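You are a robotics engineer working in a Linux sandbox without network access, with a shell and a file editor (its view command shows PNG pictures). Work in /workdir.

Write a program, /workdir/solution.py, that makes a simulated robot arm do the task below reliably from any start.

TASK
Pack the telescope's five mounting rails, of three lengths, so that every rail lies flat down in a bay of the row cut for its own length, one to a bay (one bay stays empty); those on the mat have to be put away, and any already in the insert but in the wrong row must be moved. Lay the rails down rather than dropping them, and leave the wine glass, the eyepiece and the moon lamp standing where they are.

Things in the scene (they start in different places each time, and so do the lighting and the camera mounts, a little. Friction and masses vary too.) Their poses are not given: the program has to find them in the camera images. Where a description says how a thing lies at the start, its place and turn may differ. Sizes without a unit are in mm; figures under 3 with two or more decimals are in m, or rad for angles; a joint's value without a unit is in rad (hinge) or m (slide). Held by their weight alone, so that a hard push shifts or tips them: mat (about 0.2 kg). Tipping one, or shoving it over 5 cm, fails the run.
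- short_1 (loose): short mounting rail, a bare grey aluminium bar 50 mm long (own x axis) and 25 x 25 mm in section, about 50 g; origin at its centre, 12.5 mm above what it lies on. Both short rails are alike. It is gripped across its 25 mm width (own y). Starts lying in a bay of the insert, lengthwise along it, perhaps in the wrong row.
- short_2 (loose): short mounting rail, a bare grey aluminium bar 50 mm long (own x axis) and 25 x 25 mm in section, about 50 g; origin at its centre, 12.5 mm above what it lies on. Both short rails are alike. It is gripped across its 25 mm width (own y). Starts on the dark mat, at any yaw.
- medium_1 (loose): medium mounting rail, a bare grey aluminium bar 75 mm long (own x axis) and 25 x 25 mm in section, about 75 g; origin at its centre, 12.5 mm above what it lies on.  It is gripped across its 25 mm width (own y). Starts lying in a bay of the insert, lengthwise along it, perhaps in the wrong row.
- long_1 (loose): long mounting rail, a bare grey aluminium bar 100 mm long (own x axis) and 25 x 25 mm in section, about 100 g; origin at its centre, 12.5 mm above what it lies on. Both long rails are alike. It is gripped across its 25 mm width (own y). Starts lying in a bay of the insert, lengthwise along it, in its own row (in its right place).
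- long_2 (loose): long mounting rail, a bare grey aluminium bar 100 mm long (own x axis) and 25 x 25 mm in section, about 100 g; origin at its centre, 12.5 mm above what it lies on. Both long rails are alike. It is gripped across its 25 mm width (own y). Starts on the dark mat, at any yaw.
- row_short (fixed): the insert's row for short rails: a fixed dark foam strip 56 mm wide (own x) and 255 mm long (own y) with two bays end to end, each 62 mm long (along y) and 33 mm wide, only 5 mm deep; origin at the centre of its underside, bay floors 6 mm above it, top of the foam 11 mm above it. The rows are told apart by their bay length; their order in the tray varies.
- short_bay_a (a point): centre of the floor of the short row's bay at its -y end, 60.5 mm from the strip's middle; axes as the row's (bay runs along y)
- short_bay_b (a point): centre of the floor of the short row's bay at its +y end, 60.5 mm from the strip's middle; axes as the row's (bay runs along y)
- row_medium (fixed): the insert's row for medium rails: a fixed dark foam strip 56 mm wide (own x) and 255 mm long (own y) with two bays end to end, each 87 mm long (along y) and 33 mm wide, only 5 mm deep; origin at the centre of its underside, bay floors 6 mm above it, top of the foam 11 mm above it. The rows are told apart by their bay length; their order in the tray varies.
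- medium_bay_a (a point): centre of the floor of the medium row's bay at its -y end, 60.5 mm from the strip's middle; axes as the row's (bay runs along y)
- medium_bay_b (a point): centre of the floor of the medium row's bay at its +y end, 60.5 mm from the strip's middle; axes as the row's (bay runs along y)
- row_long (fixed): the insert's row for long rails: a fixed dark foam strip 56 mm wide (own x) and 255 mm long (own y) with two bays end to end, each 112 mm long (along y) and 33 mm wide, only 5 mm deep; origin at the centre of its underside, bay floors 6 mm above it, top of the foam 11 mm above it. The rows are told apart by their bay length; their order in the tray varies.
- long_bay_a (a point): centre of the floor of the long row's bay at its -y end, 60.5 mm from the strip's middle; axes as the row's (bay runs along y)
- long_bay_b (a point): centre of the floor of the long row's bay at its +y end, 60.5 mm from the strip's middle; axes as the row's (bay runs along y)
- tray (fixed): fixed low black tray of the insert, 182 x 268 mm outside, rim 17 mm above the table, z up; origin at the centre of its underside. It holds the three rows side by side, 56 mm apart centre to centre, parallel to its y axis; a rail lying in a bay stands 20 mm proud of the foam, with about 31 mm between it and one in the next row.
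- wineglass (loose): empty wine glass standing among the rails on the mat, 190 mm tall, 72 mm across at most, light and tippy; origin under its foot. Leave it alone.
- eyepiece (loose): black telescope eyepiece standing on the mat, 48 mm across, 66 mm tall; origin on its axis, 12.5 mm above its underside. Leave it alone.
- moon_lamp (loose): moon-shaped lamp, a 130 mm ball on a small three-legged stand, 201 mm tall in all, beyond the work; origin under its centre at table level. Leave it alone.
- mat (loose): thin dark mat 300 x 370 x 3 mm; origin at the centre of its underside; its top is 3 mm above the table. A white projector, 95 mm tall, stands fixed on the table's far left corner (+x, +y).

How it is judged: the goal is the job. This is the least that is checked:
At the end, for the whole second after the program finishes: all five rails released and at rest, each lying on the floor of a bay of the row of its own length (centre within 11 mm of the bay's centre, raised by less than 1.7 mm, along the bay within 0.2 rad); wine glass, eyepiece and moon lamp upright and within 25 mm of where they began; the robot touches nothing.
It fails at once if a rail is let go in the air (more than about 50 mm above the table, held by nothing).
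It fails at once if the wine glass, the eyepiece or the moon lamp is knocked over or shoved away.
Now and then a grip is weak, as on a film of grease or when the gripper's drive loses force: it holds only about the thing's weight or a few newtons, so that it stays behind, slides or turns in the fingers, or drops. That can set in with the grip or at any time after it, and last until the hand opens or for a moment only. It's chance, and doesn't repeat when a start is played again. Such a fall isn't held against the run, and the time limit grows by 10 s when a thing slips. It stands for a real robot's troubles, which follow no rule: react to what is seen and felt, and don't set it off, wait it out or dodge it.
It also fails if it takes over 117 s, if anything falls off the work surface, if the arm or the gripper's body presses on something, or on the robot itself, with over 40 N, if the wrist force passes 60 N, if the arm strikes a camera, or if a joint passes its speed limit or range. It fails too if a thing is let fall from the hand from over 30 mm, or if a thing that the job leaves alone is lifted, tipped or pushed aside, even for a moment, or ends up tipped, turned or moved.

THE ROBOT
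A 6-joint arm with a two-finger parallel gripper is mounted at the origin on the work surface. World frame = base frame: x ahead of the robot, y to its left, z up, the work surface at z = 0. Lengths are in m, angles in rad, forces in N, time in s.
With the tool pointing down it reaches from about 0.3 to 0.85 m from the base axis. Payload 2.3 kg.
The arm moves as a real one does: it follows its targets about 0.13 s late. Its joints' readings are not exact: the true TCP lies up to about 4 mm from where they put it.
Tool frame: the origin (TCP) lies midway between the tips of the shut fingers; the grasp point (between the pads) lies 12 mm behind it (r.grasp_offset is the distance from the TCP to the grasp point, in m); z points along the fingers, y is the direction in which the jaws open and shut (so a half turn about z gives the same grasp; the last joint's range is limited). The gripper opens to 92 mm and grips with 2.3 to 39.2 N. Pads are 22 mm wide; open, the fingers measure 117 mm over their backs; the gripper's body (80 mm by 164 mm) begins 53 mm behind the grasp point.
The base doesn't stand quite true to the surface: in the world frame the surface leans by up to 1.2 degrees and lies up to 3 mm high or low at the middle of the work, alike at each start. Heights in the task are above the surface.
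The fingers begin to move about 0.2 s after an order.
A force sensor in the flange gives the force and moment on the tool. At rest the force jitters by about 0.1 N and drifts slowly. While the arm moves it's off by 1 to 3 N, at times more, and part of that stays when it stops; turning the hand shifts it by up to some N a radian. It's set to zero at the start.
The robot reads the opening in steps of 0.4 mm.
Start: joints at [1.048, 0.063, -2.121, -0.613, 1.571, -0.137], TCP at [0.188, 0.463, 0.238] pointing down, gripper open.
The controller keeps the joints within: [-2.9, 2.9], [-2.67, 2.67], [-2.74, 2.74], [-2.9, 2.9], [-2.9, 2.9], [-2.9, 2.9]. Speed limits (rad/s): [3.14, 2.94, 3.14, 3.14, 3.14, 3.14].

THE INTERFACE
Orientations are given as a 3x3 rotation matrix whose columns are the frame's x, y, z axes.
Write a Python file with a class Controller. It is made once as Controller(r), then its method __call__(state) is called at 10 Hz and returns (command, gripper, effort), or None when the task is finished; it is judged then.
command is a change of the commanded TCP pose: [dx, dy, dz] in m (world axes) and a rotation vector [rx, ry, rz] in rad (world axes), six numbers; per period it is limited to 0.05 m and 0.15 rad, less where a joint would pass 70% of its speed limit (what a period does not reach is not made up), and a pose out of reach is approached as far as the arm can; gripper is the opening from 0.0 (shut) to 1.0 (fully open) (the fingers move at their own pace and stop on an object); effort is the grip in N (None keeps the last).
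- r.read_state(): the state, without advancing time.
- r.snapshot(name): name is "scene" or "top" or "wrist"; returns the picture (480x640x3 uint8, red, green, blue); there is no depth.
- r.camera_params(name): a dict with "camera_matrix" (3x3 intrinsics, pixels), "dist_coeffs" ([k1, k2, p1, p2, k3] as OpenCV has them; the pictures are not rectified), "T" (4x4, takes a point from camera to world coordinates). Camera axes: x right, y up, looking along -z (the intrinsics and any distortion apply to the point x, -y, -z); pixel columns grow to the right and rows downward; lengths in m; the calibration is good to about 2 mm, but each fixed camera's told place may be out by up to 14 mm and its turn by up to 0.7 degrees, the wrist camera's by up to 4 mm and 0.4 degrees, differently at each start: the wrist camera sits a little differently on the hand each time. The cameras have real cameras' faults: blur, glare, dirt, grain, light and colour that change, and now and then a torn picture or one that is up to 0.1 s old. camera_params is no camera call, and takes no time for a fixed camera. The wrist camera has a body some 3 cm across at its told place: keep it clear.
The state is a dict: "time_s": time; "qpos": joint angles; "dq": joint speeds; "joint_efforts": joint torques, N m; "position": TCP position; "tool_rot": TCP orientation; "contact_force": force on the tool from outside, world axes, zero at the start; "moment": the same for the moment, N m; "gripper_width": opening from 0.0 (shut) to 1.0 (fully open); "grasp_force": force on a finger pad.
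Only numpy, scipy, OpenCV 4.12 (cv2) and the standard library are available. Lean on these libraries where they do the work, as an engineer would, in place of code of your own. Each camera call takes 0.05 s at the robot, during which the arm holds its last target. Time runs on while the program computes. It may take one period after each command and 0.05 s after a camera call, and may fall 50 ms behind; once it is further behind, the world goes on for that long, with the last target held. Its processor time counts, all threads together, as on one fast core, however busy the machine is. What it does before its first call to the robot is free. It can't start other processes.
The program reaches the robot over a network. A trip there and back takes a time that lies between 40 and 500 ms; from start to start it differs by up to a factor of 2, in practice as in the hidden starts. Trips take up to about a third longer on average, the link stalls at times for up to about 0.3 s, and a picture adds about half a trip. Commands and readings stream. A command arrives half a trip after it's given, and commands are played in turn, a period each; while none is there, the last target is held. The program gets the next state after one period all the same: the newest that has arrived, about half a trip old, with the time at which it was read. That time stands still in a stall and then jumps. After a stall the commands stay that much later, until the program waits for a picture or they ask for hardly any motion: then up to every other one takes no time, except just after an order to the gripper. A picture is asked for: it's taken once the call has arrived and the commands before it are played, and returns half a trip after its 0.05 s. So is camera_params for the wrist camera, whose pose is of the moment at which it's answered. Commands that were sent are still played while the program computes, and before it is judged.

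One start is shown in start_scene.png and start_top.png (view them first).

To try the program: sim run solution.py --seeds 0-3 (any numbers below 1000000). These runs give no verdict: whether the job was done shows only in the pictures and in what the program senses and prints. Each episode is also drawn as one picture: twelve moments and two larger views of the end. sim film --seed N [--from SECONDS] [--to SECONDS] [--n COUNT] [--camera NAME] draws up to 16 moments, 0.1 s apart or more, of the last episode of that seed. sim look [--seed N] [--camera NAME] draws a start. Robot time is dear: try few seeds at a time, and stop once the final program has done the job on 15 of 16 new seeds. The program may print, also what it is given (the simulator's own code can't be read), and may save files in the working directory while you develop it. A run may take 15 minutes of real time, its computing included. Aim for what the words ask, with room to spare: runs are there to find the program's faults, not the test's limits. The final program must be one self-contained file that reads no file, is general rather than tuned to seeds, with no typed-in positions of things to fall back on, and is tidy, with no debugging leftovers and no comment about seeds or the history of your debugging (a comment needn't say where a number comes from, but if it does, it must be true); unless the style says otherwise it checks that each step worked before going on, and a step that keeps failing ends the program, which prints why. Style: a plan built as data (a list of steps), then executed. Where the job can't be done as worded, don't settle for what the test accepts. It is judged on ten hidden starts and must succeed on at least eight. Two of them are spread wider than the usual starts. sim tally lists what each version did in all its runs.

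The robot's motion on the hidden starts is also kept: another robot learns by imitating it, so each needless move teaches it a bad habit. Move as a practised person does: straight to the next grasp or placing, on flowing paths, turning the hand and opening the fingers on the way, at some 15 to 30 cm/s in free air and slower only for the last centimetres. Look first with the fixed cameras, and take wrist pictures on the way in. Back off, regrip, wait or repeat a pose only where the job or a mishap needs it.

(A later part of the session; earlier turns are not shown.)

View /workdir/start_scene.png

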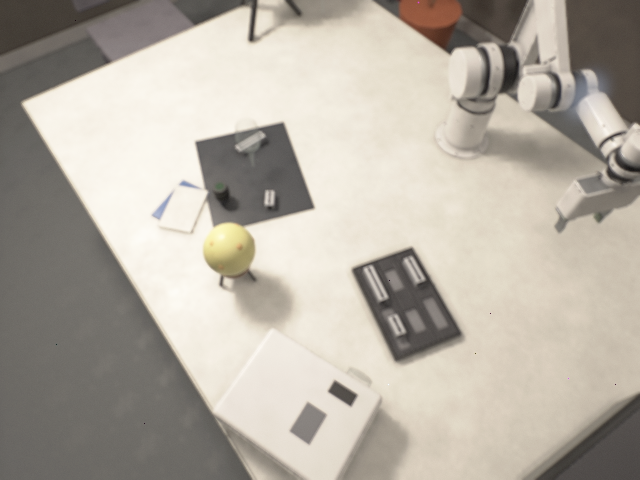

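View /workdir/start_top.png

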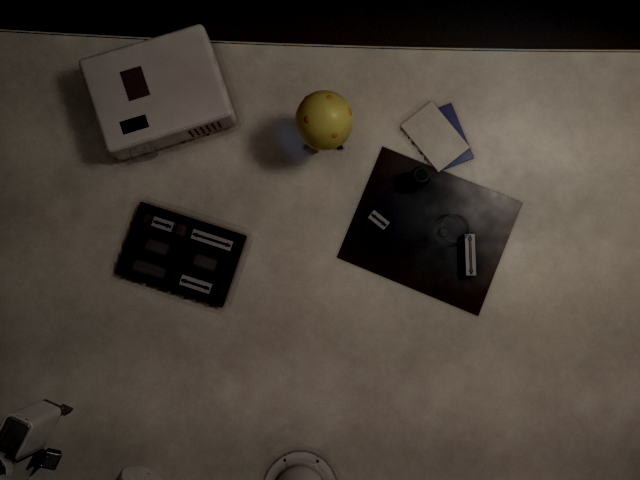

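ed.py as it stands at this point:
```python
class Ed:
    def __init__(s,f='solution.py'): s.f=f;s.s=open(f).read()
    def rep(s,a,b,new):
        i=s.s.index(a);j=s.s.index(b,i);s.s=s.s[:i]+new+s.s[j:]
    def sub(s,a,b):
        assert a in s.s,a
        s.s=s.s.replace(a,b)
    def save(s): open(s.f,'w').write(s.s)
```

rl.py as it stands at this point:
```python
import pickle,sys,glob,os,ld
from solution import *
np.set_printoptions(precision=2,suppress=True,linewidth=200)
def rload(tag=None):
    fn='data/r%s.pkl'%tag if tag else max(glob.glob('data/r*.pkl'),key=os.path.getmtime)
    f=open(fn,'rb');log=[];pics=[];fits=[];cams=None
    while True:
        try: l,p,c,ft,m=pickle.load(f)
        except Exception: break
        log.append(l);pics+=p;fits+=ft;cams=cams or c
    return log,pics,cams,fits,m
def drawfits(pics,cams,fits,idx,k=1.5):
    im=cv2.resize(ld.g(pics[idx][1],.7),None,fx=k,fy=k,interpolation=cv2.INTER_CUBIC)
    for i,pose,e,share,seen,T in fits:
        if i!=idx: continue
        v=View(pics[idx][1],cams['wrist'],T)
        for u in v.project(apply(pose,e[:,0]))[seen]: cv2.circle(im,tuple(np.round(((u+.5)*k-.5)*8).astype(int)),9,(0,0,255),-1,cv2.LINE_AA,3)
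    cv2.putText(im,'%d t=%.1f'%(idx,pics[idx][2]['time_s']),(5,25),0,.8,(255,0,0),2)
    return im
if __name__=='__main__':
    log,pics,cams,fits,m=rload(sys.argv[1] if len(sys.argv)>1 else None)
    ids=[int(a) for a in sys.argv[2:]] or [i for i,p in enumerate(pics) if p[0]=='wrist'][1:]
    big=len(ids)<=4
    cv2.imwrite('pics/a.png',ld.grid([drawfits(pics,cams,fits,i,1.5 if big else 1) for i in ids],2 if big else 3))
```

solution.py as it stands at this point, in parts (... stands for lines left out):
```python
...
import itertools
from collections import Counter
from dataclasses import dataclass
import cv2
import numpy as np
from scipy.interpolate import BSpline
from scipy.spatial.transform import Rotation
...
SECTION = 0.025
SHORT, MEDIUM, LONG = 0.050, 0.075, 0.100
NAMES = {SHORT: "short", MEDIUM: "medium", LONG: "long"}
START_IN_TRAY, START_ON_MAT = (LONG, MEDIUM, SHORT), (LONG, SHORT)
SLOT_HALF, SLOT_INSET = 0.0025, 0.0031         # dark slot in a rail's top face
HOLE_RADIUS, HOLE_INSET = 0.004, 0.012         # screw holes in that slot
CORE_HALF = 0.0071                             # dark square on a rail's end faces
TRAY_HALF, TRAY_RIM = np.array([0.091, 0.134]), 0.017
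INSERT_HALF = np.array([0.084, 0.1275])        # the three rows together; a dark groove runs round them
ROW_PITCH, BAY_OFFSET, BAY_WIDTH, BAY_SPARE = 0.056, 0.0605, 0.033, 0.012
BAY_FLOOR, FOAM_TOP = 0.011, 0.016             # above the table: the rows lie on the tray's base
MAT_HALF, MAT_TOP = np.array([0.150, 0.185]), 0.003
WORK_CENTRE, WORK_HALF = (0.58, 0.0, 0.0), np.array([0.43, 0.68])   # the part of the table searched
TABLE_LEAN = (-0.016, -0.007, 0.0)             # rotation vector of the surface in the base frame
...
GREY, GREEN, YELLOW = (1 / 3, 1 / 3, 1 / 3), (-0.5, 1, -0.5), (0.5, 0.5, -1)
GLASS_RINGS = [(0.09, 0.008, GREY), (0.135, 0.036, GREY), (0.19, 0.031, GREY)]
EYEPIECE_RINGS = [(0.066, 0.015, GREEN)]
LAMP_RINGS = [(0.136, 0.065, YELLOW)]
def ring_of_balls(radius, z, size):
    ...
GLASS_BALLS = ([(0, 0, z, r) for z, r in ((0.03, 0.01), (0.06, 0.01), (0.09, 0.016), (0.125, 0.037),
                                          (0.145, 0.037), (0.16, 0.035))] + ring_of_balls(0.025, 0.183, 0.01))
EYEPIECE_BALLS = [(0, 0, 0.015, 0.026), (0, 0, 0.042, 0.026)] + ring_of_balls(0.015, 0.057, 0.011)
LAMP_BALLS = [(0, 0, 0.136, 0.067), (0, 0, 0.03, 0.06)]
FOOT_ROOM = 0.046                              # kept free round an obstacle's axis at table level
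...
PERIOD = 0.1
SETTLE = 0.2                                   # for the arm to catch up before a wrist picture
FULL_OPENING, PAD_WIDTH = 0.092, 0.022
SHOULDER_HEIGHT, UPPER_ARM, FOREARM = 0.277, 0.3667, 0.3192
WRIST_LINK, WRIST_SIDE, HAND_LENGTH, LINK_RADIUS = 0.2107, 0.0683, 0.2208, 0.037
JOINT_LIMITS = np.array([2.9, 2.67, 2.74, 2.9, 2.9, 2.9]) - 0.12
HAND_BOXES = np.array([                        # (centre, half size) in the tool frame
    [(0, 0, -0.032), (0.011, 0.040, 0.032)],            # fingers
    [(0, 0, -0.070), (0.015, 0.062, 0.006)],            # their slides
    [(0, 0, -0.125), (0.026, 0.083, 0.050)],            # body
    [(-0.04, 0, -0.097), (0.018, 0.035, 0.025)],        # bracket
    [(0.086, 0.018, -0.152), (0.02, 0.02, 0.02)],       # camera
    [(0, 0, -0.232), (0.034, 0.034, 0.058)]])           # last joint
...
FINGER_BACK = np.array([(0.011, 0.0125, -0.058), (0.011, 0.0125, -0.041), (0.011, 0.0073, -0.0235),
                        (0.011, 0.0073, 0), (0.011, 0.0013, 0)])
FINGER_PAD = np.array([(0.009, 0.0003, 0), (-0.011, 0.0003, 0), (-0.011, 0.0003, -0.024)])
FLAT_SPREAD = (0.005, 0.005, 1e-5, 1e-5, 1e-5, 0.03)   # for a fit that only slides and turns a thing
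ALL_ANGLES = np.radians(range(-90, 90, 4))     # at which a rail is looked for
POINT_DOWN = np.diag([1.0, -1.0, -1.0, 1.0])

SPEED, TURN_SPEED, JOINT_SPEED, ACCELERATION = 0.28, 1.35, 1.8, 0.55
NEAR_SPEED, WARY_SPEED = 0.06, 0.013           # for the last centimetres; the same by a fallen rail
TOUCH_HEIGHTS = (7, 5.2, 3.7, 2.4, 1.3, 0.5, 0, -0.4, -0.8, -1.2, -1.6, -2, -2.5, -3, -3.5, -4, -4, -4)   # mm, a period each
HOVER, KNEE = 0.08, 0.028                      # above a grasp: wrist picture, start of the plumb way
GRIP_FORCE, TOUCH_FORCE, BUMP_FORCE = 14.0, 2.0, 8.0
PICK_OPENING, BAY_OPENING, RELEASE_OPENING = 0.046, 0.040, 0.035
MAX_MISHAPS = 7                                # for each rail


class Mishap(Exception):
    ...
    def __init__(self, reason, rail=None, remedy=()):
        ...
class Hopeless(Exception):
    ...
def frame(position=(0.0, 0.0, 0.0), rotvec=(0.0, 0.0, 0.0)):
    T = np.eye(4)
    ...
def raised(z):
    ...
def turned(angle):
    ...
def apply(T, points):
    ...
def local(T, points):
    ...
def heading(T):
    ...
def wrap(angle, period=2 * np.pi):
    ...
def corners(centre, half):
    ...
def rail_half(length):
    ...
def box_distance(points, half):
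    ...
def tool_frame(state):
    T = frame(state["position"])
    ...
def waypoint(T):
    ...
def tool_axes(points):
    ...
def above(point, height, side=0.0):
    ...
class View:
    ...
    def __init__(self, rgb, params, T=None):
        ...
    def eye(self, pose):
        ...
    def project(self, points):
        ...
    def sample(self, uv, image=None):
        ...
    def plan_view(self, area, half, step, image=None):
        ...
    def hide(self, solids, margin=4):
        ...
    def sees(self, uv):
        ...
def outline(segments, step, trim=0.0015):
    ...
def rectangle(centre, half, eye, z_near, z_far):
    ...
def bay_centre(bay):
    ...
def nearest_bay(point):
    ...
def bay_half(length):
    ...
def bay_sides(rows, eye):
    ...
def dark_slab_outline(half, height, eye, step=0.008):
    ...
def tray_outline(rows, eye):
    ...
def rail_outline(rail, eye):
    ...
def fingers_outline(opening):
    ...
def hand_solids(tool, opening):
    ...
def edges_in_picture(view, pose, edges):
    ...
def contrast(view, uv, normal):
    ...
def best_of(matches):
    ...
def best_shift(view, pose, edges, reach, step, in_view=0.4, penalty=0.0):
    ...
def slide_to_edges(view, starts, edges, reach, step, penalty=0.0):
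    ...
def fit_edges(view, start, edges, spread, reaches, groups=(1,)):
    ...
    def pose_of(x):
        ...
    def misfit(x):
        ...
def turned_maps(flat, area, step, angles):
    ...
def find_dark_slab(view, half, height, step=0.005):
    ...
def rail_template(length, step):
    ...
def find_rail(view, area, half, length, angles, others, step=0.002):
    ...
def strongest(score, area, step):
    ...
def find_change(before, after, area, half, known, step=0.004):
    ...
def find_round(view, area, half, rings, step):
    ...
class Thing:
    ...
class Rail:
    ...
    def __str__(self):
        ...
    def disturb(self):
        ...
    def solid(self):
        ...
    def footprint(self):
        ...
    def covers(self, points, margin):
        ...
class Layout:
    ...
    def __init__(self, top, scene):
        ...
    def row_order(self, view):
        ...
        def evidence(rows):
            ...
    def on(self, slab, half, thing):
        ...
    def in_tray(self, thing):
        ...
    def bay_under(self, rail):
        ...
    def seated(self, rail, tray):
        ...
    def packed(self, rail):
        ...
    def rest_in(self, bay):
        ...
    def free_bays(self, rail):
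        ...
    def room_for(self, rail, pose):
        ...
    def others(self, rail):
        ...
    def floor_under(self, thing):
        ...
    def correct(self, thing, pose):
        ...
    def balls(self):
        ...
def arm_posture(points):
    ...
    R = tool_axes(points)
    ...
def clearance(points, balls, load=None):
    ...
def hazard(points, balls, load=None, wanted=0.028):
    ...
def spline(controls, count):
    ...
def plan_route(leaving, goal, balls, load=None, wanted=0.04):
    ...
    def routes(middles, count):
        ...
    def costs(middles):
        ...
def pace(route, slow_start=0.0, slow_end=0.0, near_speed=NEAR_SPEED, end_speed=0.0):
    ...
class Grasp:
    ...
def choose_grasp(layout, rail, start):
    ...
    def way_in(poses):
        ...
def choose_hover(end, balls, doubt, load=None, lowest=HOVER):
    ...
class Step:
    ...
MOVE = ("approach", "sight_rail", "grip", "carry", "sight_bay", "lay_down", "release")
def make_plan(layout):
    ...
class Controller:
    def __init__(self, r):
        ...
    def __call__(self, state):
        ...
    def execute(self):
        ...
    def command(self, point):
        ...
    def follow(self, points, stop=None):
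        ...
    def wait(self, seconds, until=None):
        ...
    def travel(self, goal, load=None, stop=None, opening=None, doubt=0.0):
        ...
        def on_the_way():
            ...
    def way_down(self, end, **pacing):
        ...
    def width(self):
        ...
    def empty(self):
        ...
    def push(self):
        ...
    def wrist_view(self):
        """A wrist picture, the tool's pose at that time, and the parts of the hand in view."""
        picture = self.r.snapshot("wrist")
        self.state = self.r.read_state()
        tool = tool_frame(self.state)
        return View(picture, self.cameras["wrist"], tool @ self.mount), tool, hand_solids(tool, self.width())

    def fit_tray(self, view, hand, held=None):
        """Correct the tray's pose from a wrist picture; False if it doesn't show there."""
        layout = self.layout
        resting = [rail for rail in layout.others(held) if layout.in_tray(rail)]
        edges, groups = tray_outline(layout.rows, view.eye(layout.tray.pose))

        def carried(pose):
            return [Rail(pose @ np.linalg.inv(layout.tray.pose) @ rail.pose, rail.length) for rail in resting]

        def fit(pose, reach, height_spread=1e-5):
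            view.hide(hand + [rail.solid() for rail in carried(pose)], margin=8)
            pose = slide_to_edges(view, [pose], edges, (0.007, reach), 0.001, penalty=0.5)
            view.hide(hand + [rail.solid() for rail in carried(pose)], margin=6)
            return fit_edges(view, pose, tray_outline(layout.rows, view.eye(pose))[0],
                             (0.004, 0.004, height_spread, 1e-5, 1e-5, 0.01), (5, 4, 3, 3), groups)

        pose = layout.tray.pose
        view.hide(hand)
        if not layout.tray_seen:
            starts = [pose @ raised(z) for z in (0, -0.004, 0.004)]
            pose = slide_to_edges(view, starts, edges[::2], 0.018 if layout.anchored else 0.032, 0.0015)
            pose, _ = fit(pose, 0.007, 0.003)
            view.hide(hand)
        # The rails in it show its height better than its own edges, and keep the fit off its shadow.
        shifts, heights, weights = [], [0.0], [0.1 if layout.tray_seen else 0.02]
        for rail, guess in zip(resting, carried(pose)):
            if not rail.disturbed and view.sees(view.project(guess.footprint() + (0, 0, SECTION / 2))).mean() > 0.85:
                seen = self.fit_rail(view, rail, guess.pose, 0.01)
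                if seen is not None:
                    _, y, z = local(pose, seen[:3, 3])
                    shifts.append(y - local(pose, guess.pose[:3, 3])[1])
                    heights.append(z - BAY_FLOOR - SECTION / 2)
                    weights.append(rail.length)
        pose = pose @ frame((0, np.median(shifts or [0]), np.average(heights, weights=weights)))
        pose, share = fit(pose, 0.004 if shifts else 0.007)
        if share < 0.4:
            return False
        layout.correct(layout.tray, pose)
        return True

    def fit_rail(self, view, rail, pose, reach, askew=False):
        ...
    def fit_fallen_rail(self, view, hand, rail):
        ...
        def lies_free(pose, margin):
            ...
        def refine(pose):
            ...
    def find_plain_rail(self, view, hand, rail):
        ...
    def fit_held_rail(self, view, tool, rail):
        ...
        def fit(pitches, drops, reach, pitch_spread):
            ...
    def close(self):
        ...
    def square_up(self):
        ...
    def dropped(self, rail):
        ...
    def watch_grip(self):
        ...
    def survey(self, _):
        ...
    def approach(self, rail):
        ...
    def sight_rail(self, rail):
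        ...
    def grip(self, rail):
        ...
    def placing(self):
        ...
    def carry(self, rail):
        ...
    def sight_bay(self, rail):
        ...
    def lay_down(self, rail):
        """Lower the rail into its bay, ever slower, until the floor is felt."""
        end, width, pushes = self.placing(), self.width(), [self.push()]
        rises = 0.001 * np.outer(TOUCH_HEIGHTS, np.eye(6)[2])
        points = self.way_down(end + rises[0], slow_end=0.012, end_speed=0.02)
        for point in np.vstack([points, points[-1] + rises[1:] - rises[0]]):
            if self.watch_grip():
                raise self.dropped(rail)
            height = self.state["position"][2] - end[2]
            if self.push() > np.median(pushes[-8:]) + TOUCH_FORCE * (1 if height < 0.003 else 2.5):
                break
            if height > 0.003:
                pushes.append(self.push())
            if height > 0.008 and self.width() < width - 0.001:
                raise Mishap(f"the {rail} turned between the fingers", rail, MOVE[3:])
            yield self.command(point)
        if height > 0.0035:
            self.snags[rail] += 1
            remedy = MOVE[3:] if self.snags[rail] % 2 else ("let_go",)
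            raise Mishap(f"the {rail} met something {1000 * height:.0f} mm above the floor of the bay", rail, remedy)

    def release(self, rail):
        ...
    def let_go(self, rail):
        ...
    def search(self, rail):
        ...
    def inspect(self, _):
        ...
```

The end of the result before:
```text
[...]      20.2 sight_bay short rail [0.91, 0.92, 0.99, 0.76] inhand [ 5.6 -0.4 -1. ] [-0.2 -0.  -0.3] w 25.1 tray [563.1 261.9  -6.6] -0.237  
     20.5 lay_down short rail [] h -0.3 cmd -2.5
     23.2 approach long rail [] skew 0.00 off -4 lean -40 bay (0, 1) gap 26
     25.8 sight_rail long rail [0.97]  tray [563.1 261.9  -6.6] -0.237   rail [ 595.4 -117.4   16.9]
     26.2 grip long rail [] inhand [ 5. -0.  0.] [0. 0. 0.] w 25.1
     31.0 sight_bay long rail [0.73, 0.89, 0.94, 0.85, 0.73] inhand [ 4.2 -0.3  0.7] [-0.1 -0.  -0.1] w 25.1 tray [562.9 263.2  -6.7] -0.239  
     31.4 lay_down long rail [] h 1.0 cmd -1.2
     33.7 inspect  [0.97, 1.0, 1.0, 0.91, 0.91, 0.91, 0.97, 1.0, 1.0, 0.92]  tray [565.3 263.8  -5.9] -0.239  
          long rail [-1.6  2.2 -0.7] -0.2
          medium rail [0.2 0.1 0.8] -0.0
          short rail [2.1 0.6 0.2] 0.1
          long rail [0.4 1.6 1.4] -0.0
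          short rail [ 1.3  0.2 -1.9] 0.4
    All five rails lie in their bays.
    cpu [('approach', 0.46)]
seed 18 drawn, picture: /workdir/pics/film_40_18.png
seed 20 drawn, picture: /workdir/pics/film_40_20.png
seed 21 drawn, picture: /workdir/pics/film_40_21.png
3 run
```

```bash
cd /workdir && python3 - <<'E'
from ed import Ed
e=Ed()
e.rep("TOUCH_HEIGHTS =","HOVER, KNEE",'''# Heights above the expected floor of a bay, a period each, while feeling for it.
TOUCH_HEIGHTS = 0.001 * np.r_[7, 5.2, 3.7, 2.4, 1.3, 0.5, np.linspace(0, -6, 15), [-6] * 4]
''')
e.sub("rises = 0.001 * np.outer(TOUCH_HEIGHTS,","rises = np.outer(TOUCH_HEIGHTS,")
e.save()
E
python3 - <<'E'
import ast,re,collections
src=open('/workdir/solution.py').read()
names=collections.Counter(re.findall(r'[A-Za-z_]\w*',src))
t=ast.parse(src);defs=set()
for n in ast.walk(t):
    if isinstance(n,(ast.FunctionDef,ast.ClassDef)): defs.add(n.name)
    if isinstance(n,ast.Name) and isinstance(n.ctx,ast.Store): defs.add(n.id)
    if isinstance(n,ast.Attribute) and isinstance(n.ctx,ast.Store): defs.add(n.attr)
print('unused',[d for d in defs if names[d]<2]); print(len(src.splitlines()), max(map(len,src.splitlines())))
print(re.findall(r'.*(?:dbg|seed|open\().*',src))
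E
sed -n 1,85p solution.py; grep -n "def fit_tray" -A45 solution.py
```

```text
unused ['__call__', '__str__']
1252 124
[]
"""Pack five mounting rails into the bays cut for their lengths.

The fixed cameras give the layout, from which a plan (a list of steps) is made and then
executed. Wrist pictures on the way in correct each grasp and each placing. A step that
goes wrong raises a Mishap, upon which the rest of the plan is made anew.
"""
import itertools
from collections import Counter
from dataclasses import dataclass

import cv2
import numpy as np
from scipy.interpolate import BSpline
from scipy.spatial.transform import Rotation

cv2.setNumThreads(1)

# ---------------------------------------------------------------- the things (m)

SECTION = 0.025
SHORT, MEDIUM, LONG = 0.050, 0.075, 0.100
NAMES = {SHORT: "short", MEDIUM: "medium", LONG: "long"}
START_IN_TRAY, START_ON_MAT = (LONG, MEDIUM, SHORT), (LONG, SHORT)
SLOT_HALF, SLOT_INSET = 0.0025, 0.0031         # dark slot in a rail's top face
HOLE_RADIUS, HOLE_INSET = 0.004, 0.012         # screw holes in that slot
CORE_HALF = 0.0071                             # dark square on a rail's end faces
TRAY_HALF, TRAY_RIM = np.array([0.091, 0.134]), 0.017
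INSERT_HALF = np.array([0.084, 0.1275])        # the three rows together; a dark groove runs round them
ROW_PITCH, BAY_OFFSET, BAY_WIDTH, BAY_SPARE = 0.056, 0.0605, 0.033, 0.012
BAY_FLOOR, FOAM_TOP = 0.011, 0.016             # above the table: the rows lie on the tray's base
MAT_HALF, MAT_TOP = np.array([0.150, 0.185]), 0.003
WORK_CENTRE, WORK_HALF = (0.58, 0.0, 0.0), np.array([0.43, 0.68])   # the part of the table searched
TABLE_LEAN = (-0.016, -0.007, 0.0)             # rotation vector of the surface in the base frame

# How round things look from above: circles (height, radius, colour weights) brighter inside.
GREY, GREEN, YELLOW = (1 / 3, 1 / 3, 1 / 3), (-0.5, 1, -0.5), (0.5, 0.5, -1)
GLASS_RINGS = [(0.09, 0.008, GREY), (0.135, 0.036, GREY), (0.19, 0.031, GREY)]
EYEPIECE_RINGS = [(0.066, 0.015, GREEN)]
LAMP_RINGS = [(0.136, 0.065, YELLOW)]


def ring_of_balls(radius, z, size):
    return [(radius * np.cos(a), radius * np.sin(a), z, size) for a in np.arange(8) * np.pi / 4]


# The room they take up: balls (x, y, z, radius) about their foot.
GLASS_BALLS = ([(0, 0, z, r) for z, r in ((0.03, 0.01), (0.06, 0.01), (0.09, 0.016), (0.125, 0.037),
                                          (0.145, 0.037), (0.16, 0.035))] + ring_of_balls(0.025, 0.183, 0.01))
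EYEPIECE_BALLS = [(0, 0, 0.015, 0.026), (0, 0, 0.042, 0.026)] + ring_of_balls(0.015, 0.057, 0.011)
LAMP_BALLS = [(0, 0, 0.136, 0.067), (0, 0, 0.03, 0.06)]
FOOT_ROOM = 0.046                              # kept free round an obstacle's axis at table level

# ---------------------------------------------------------------- the robot

PERIOD = 0.1
SETTLE = 0.2                                   # for the arm to catch up before a wrist picture
FULL_OPENING, PAD_WIDTH = 0.092, 0.022
SHOULDER_HEIGHT, UPPER_ARM, FOREARM = 0.277, 0.3667, 0.3192
WRIST_LINK, WRIST_SIDE, HAND_LENGTH, LINK_RADIUS = 0.2107, 0.0683, 0.2208, 0.037
JOINT_LIMITS = np.array([2.9, 2.67, 2.74, 2.9, 2.9, 2.9]) - 0.12
HAND_BOXES = np.array([                        # (centre, half size) in the tool frame
    [(0, 0, -0.032), (0.011, 0.040, 0.032)],            # fingers
    [(0, 0, -0.070), (0.015, 0.062, 0.006)],            # their slides
    [(0, 0, -0.125), (0.026, 0.083, 0.050)],            # body
    [(-0.04, 0, -0.097), (0.018, 0.035, 0.025)],        # bracket
    [(0.086, 0.018, -0.152), (0.02, 0.02, 0.02)],       # camera
    [(0, 0, -0.232), (0.034, 0.034, 0.058)]])           # last joint
# A finger's silhouette in the wrist picture; y counts from the face of its pad.
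FINGER_BACK = np.array([(0.011, 0.0125, -0.058), (0.011, 0.0125, -0.041), (0.011, 0.0073, -0.0235),
                        (0.011, 0.0073, 0), (0.011, 0.0013, 0)])
FINGER_PAD = np.array([(0.009, 0.0003, 0), (-0.011, 0.0003, 0), (-0.011, 0.0003, -0.024)])
FLAT_SPREAD = (0.005, 0.005, 1e-5, 1e-5, 1e-5, 0.03)   # for a fit that only slides and turns a thing
ALL_ANGLES = np.radians(range(-90, 90, 4))     # at which a rail is looked for
POINT_DOWN = np.diag([1.0, -1.0, -1.0, 1.0])

SPEED, TURN_SPEED, JOINT_SPEED, ACCELERATION = 0.28, 1.35, 1.8, 0.55
NEAR_SPEED, WARY_SPEED = 0.06, 0.013           # for the last centimetres; the same by a fallen rail
# Heights above the expected floor of a bay, a period each, while feeling for it.
TOUCH_HEIGHTS = 0.001 * np.r_[7, 5.2, 3.7, 2.4, 1.3, 0.5, np.linspace(0, -6, 15), [-6] * 4]
HOVER, KNEE = 0.08, 0.028                      # above a grasp: wrist picture, start of the plumb way
GRIP_FORCE, TOUCH_FORCE, BUMP_FORCE = 14.0, 2.0, 8.0
PICK_OPENING, BAY_OPENING, RELEASE_OPENING = 0.046, 0.040, 0.035
MAX_MISHAPS = 7                                # for each rail


934:    def fit_tray(self, view, hand, held=None):
935-        """Correct the tray's pose from a wrist picture; False if it doesn't show there."""
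936-        layout = self.layout
937-        resting = [rail for rail in layout.others(held) if layout.in_tray(rail)]
938-        edges, groups = tray_outline(layout.rows, view.eye(layout.tray.pose))
939-
940-        def carried(pose):
941-            return [Rail(pose @ np.linalg.inv(layout.tray.pose) @ rail.pose, rail.length) for rail in resting]
942-
943-        def fit(pose, reach, height_spread=1e-5):
944-            view.hide(hand + [rail.solid() for rail in carried(pose)], margin=8)
945-            pose = slide_to_edges(view, [pose], edges, (0.007, reach), 0.001, penalty=0.5)
946-            view.hide(hand + [rail.solid() for rail in carried(pose)], margin=6)
947-            return fit_edges(view, pose, tray_outline(layout.rows, view.eye(pose))[0],
948-                             (0.004, 0.004, height_spread, 1e-5, 1e-5, 0.01), (5, 4, 3, 3), groups)
949-
950-        pose = layout.tray.pose
951-        view.hide(hand)
952-        if not layout.tray_seen:
953-            starts = [pose @ raised(z) for z in (0, -0.004, 0.004)]
954-            pose = slide_to_edges(view, starts, edges[::2], 0.018 if layout.anchored else 0.032, 0.0015)
955-            pose, _ = fit(pose, 0.007, 0.003)
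956-            view.hide(hand)
957-        # The rails in it show its height better than its own edges, and keep the fit off its shadow.
958-        shifts, heights, weights = [], [0.0], [0.1 if layout.tray_seen else 0.02]
959-        for rail, guess in zip(resting, carried(pose)):
960-            if not rail.disturbed and view.sees(view.project(guess.footprint() + (0, 0, SECTION / 2))).mean() > 0.85:
961-                seen = self.fit_rail(view, rail, guess.pose, 0.01)
962-                if seen is not None:
963-                    _, y, z = local(pose, seen[:3, 3])
964-                    shifts.append(y - local(pose, guess.pose[:3, 3])[1])
965-                    heights.append(z - BAY_FLOOR - SECTION / 2)
966-                    weights.append(rail.length)
967-        pose = pose @ frame((0, np.median(shifts or [0]), np.average(heights, weights=weights)))
968-        pose, share = fit(pose, 0.004 if shifts else 0.007)
969-        if share < 0.4:
970-            return False
971-        layout.correct(layout.tray, pose)
972-        return True
973-
974-    def fit_rail(self, view, rail, pose, reach, askew=False):
975-        """A rail's pose from a wrist picture, searched near a given one; None if it doesn't show there.
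976-        askew allows for one that lies on top of something."""
977-        starts = [pose @ turned(angle) for angle in (0, -0.03, 0.03)]
978-        if askew:
979-            starts = [start @ frame((0, 0, z), (0, pitch, 0)) for start in starts
```

```bash
cd /workdir && sim run solution.py --seeds 100-103
```

```text
seed 100: ran (35.44 s, 0.8 s of it while the program computed)
  peaks (forces smoothed over 0.04 s; joint_speed as a share of its limit): {'wrist_N': 10.46, 'joint_speed': 0.55}
  printed:
    All five rails lie in their bays.
seed 101: ran (49.24 s, 0.88 s of it while the program computed)
  peaks (forces smoothed over 0.04 s; joint_speed as a share of its limit): {'wrist_N': 35.97, 'joint_speed': 0.32}
  printed:
    9.9 s, lay_down: the short rail met something 4 mm above the floor of the bay
    All five rails lie in their bays.
seed 102: ran (13.0 s, 3.18 s of it while the program computed)
  peaks (forces smoothed over 0.04 s; joint_speed as a share of its limit): {'wrist_N': 0.02, 'joint_speed': 0.0}
  printed:
    0.4 s, survey: the wine glass is not to be seen
    1.9 s, survey: the wine glass is not to be seen
    3.3 s, survey: the wine glass is not to be seen
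    4.7 s, survey: the wine glass is not to be seen
    6.2 s, survey: the wine glass is not to be seen
    7.7 s, survey: the wine glass is not to be seen
    9.1 s, survey: the wine glass is not to be seen
    10.5 s, survey: the wine glass is not to be seen
    Giving up: it keeps failing.
seed 103: ran (37.84 s, 0.81 s of it while the program computed)
  peaks (forces smoothed over 0.04 s; joint_speed as a share of its limit): {'wrist_N': 22.4, 'joint_speed': 0.5}
  printed:
    All five rails lie in their bays.
seed 100 drawn, picture: /workdir/pics/film_44_100.png
seed 101 drawn, picture: /workdir/pics/film_44_101.png
seed 103 drawn, picture: /workdir/pics/film_44_103.png
4 run
```

```bash
cd /workdir && cat probe.py; sim look --seed 102 --camera top; ls -t pics | head -3
```

View /workdir/pics/film_44_101.png

```text
import numpy as np, cv2, pickle, time, os, glob
class Controller:
    def __init__(s,r):
        s.r=r
        d={}
        d['st']=r.read_state()
        for n in ('top','scene','wrist'):
            d[n+'_p']=r.camera_params(n)
            d[n]=[]
            for i in range(2 if n!="wrist" else 1):
                d[n].append(r.snapshot(n))
        k=len(glob.glob('/workdir/data/p*.pkl'))
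        np.set_printoptions(precision=4,suppress=True)
        if k<0:
          for n in ('top','scene','wrist'): print(d[n+'_p'])
          print(d['st'])
        pickle.dump(d,open('/workdir/data/p%d_%d.pkl'%(k,os.getpid()),'wb'))
    def __call__(s,st): return None
picture: /workdir/pics/look_3.png
look_3.png
film_44_103.png
film_44_101.png
```

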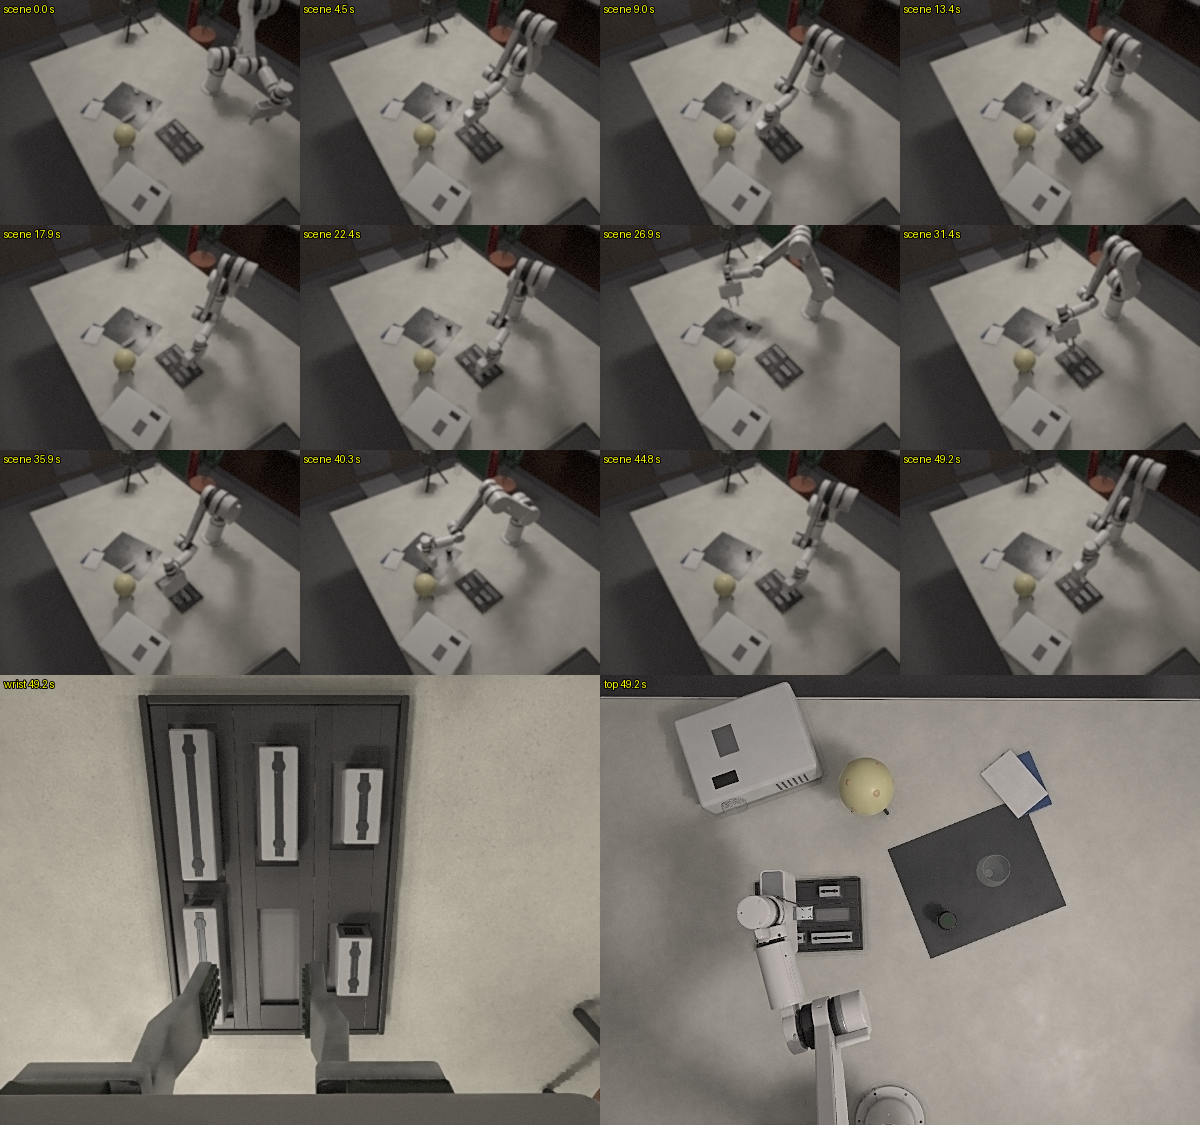

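```bash
cd /workdir && sim run probe.py --seeds 102 | head -3; ls data/p*.pkl | wc -l; cat solution.py devtail.py > dev.py; sim run dev.py --seeds 101; python3 - <<'E'
from rl import *
d=ld.load(14)
t,s=d['top'][0],d['scene'][0]
cv2.imwrite('pics/a.png',np.vstack([np.hstack([cv2.resize(ld.g(t,.7),None,fx=1.5,fy=1.5),cv2.resize(ld.g(s,.7),None,fx=1.5,fy=1.5)])]))
E
```

View /workdir/pics/a.png

```text
seed 102: ran (3.27 s)
  peaks (forces smoothed over 0.04 s; joint_speed as a share of its limit): {'wrist_N': 0.01, 'joint_speed': 0.0}
1 run
16
seed 101: ran (46.48 s, 0.93 s of it while the program computed)
  peaks (forces smoothed over 0.04 s; joint_speed as a share of its limit): {'wrist_N': 22.86, 'joint_speed': 0.32}
  printed:
      0.1 survey  [0.89, 0.96, 0.92, 1.0, 0.94, 1.0, 0.97, 1.0, 0.9] (0.1, 0.075, 0.05)3
    tag 16573
      0.4 approach short rail [] skew 0.00 off 0 lean 0 bay (2, -1) gap 153
      4.2 sight_rail short rail [0.81, 0.95, 0.78, 0.96]  tray [510.2 214.2  -4.7] 0.059   rail [513.5 152.7  19.5]
      4.5 grip short rail [] inhand [ 0.  -0.   0.6] [0. 0. 0.] w 25.1
      7.9 sight_bay short rail [0.78, 0.86, 0.84] inhand [0.3 0.1 0.6] [-0.  -0.  -0.1] w 25.1 tray [511.1 214.3  -4.8] 0.058  
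      8.2 lay_down short rail [] h -0.6 cmd -3.9
     11.2 approach medium rail [] skew 0.00 off 0 lean 0 bay (1, 1) gap 256
     13.0 sight_rail medium rail [0.99, 0.74, 0.99]  tray [509.5 215.3  -3.8] 0.061   rail [450.1 261.7  19.8]
     13.5 grip medium rail [] inhand [ 0.  -0.   0.7] [0. 0. 0.] w 24.7
     16.6 sight_bay medium rail [0.89, 0.81] inhand [-2.5 -0.3  3.9] [-0. -0. -0.] w 24.7 tray [510.6 214.9  -3.8] 0.058  
     16.9 lay_down medium rail [] h -2.3 cmd -4.7
     19.9 approach short rail [] skew 0.00 off 3 lean 30 bay (2, 1) gap 28
     23.4 sight_rail short rail [1.0]  tray [510.6 214.9  -3.8] 0.058   rail [ 518.6 -280.1   19.2]
     23.7 grip short rail [] inhand [-3.6 -0.   0.2] [0. 0. 0.] w 25.1
     28.9 sight_bay short rail [0.82, 1.0, 0.96] inhand [-2.8 -0.4  0.7] [ 0.1  0.  -0.1] w 25.1 tray [511.2 213.   -4.2] 0.062  
     29.4 lay_down short rail [] h -1.7 cmd -4.3
     32.5 approach long rail [] skew 0.00 off 0 lean 0 bay (0, 1) gap 25
     35.2 sight_rail long rail [0.98]  tray [511.2 213.   -4.2] 0.062   rail [ 685.2 -109.4   16.3]
     35.5 grip long rail [] inhand [ 0.  -0.  -1.5] [0. 0. 0.] w 25.1
     40.0 sight_bay long rail [0.85, 1.0, 0.95, 0.78] inhand [-0.9 -0.3 -1.5] [-0.  -0.  -0.3] w 25.1 tray [510.4 213.8  -4.1] 0.060  
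     40.4 lay_down long rail [] h -0.8 cmd -3.0
     43.0 inspect  [1.0, 1.0, 1.0, 1.0, 0.84, 0.91, 1.0, 1.0, 1.0, 1.0]  tray [511.1 213.   -4.2] 0.062  
          long rail [0.5 1.8 2.6] 0.4
          medium rail [3.2 2.7 1.5] -0.3
          short rail [ 3.5  0.8 -1.5] -0.5
          long rail [ 1.9  1.5 -0.5] -0.1
          short rail [3.2 0.2 0.4] -0.0
    All five rails lie in their bays.
    cpu [('approach', 0.44)]
seed 101 drawn, picture: /workdir/pics/film_46_101.png
1 run
Traceback (most recent call last):
  File "<stdin>", line 2, in <module>
  File "/workdir/ld.py", line 2, in load
    def load(k): return pickle.load(open(glob.glob('/workdir/data/p%d_*.pkl'%k)[0],'rb'))
                                         ~~~~~~~~~~~~~~~~~~~~~~~~~~~~~~~~~~~~~~^^^
IndexError: list index out of range
```

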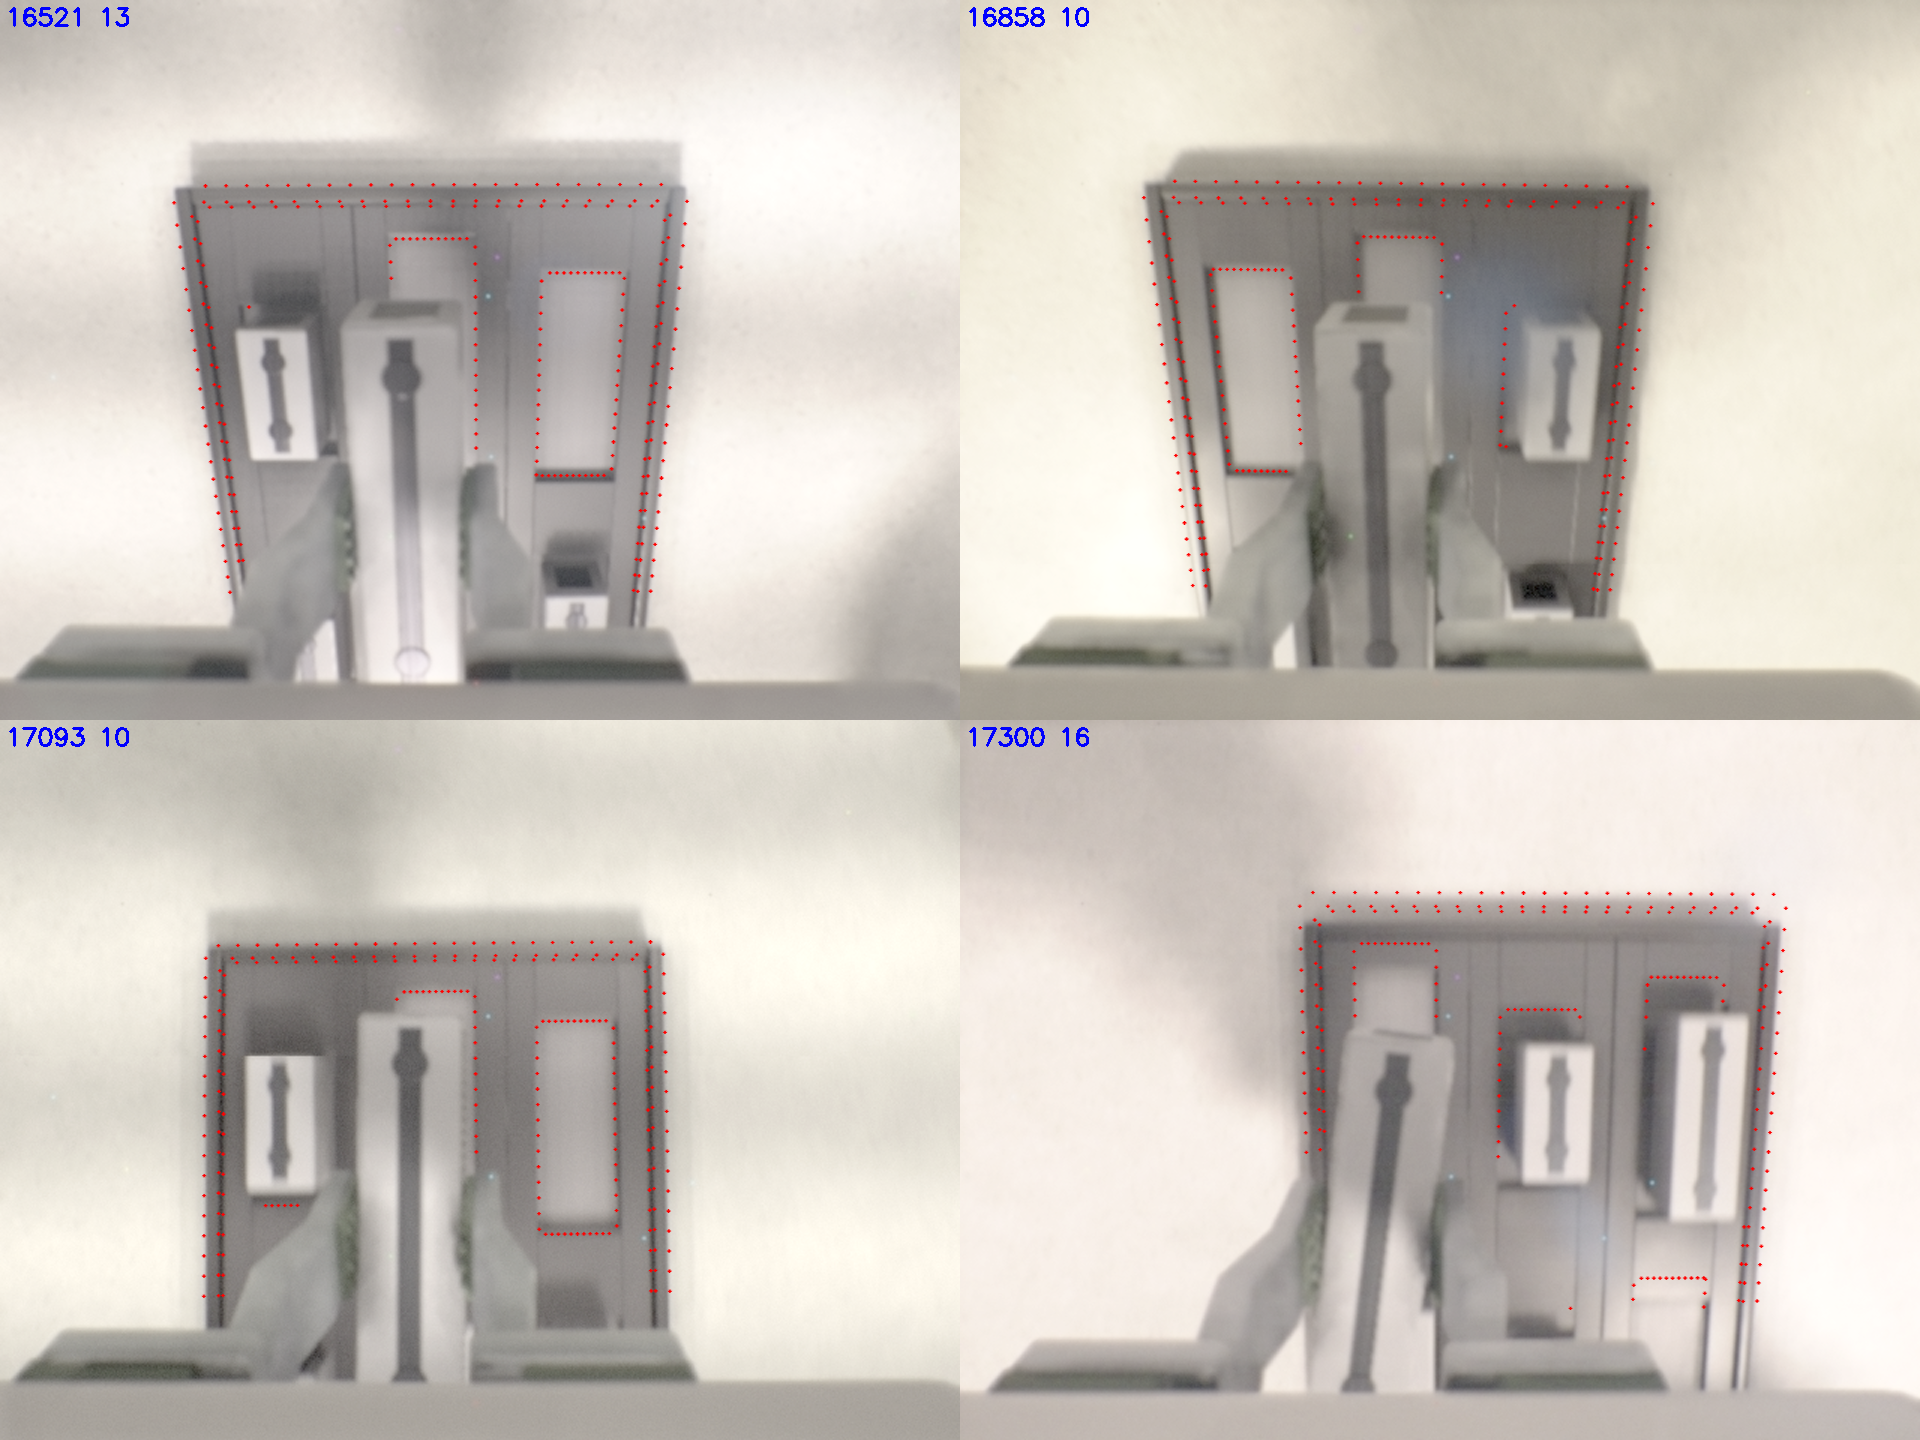

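```bash
cd /workdir && ls -t data/p*.pkl | head -20 | tr '\n' ' '; python3 - <<'E'
from rl import *
d=ld.load(15)
t,s=d['top'][0],d['scene'][0]
cv2.imwrite('pics/a.png',np.vstack([np.hstack([cv2.resize(ld.g(t,.7),None,fx=1.5,fy=1.5),cv2.resize(ld.g(s,.7),None,fx=1.5,fy=1.5)])]))
top=View(t,d['top_p']);mat,sh=find_dark_slab(top,MAT_HALF,MAT_TOP)
for h in (.05,0):
    g,c=find_round(top,mat,MAT_HALF-h,GLASS_RINGS,.002);print(sh,local(mat,g[:3,3]),c,top.project(g[:3,3]))
E
```

View /workdir/pics/a.png

```text
data/p15_11119.pkl data/probe2.pkl data/p13_4392.pkl data/p12_4137.pkl data/p11_3882.pkl data/p10_3627.pkl data/p9_3372.pkl data/p8_3117.pkl data/p7_2862.pkl data/p6_2607.pkl data/p5_2352.pkl data/p4_2097.pkl data/p3_1842.pkl data/p2_1587.pkl data/p1_866.pkl data/p0_867.pkl 1.0 [-0.03 -0.03 -0.  ] 0.17103366553783417 [421.66 262.87]
1.0 [ 0.04  0.03 -0.  ] 0.22431115806102753 [401.52 231.02]
```

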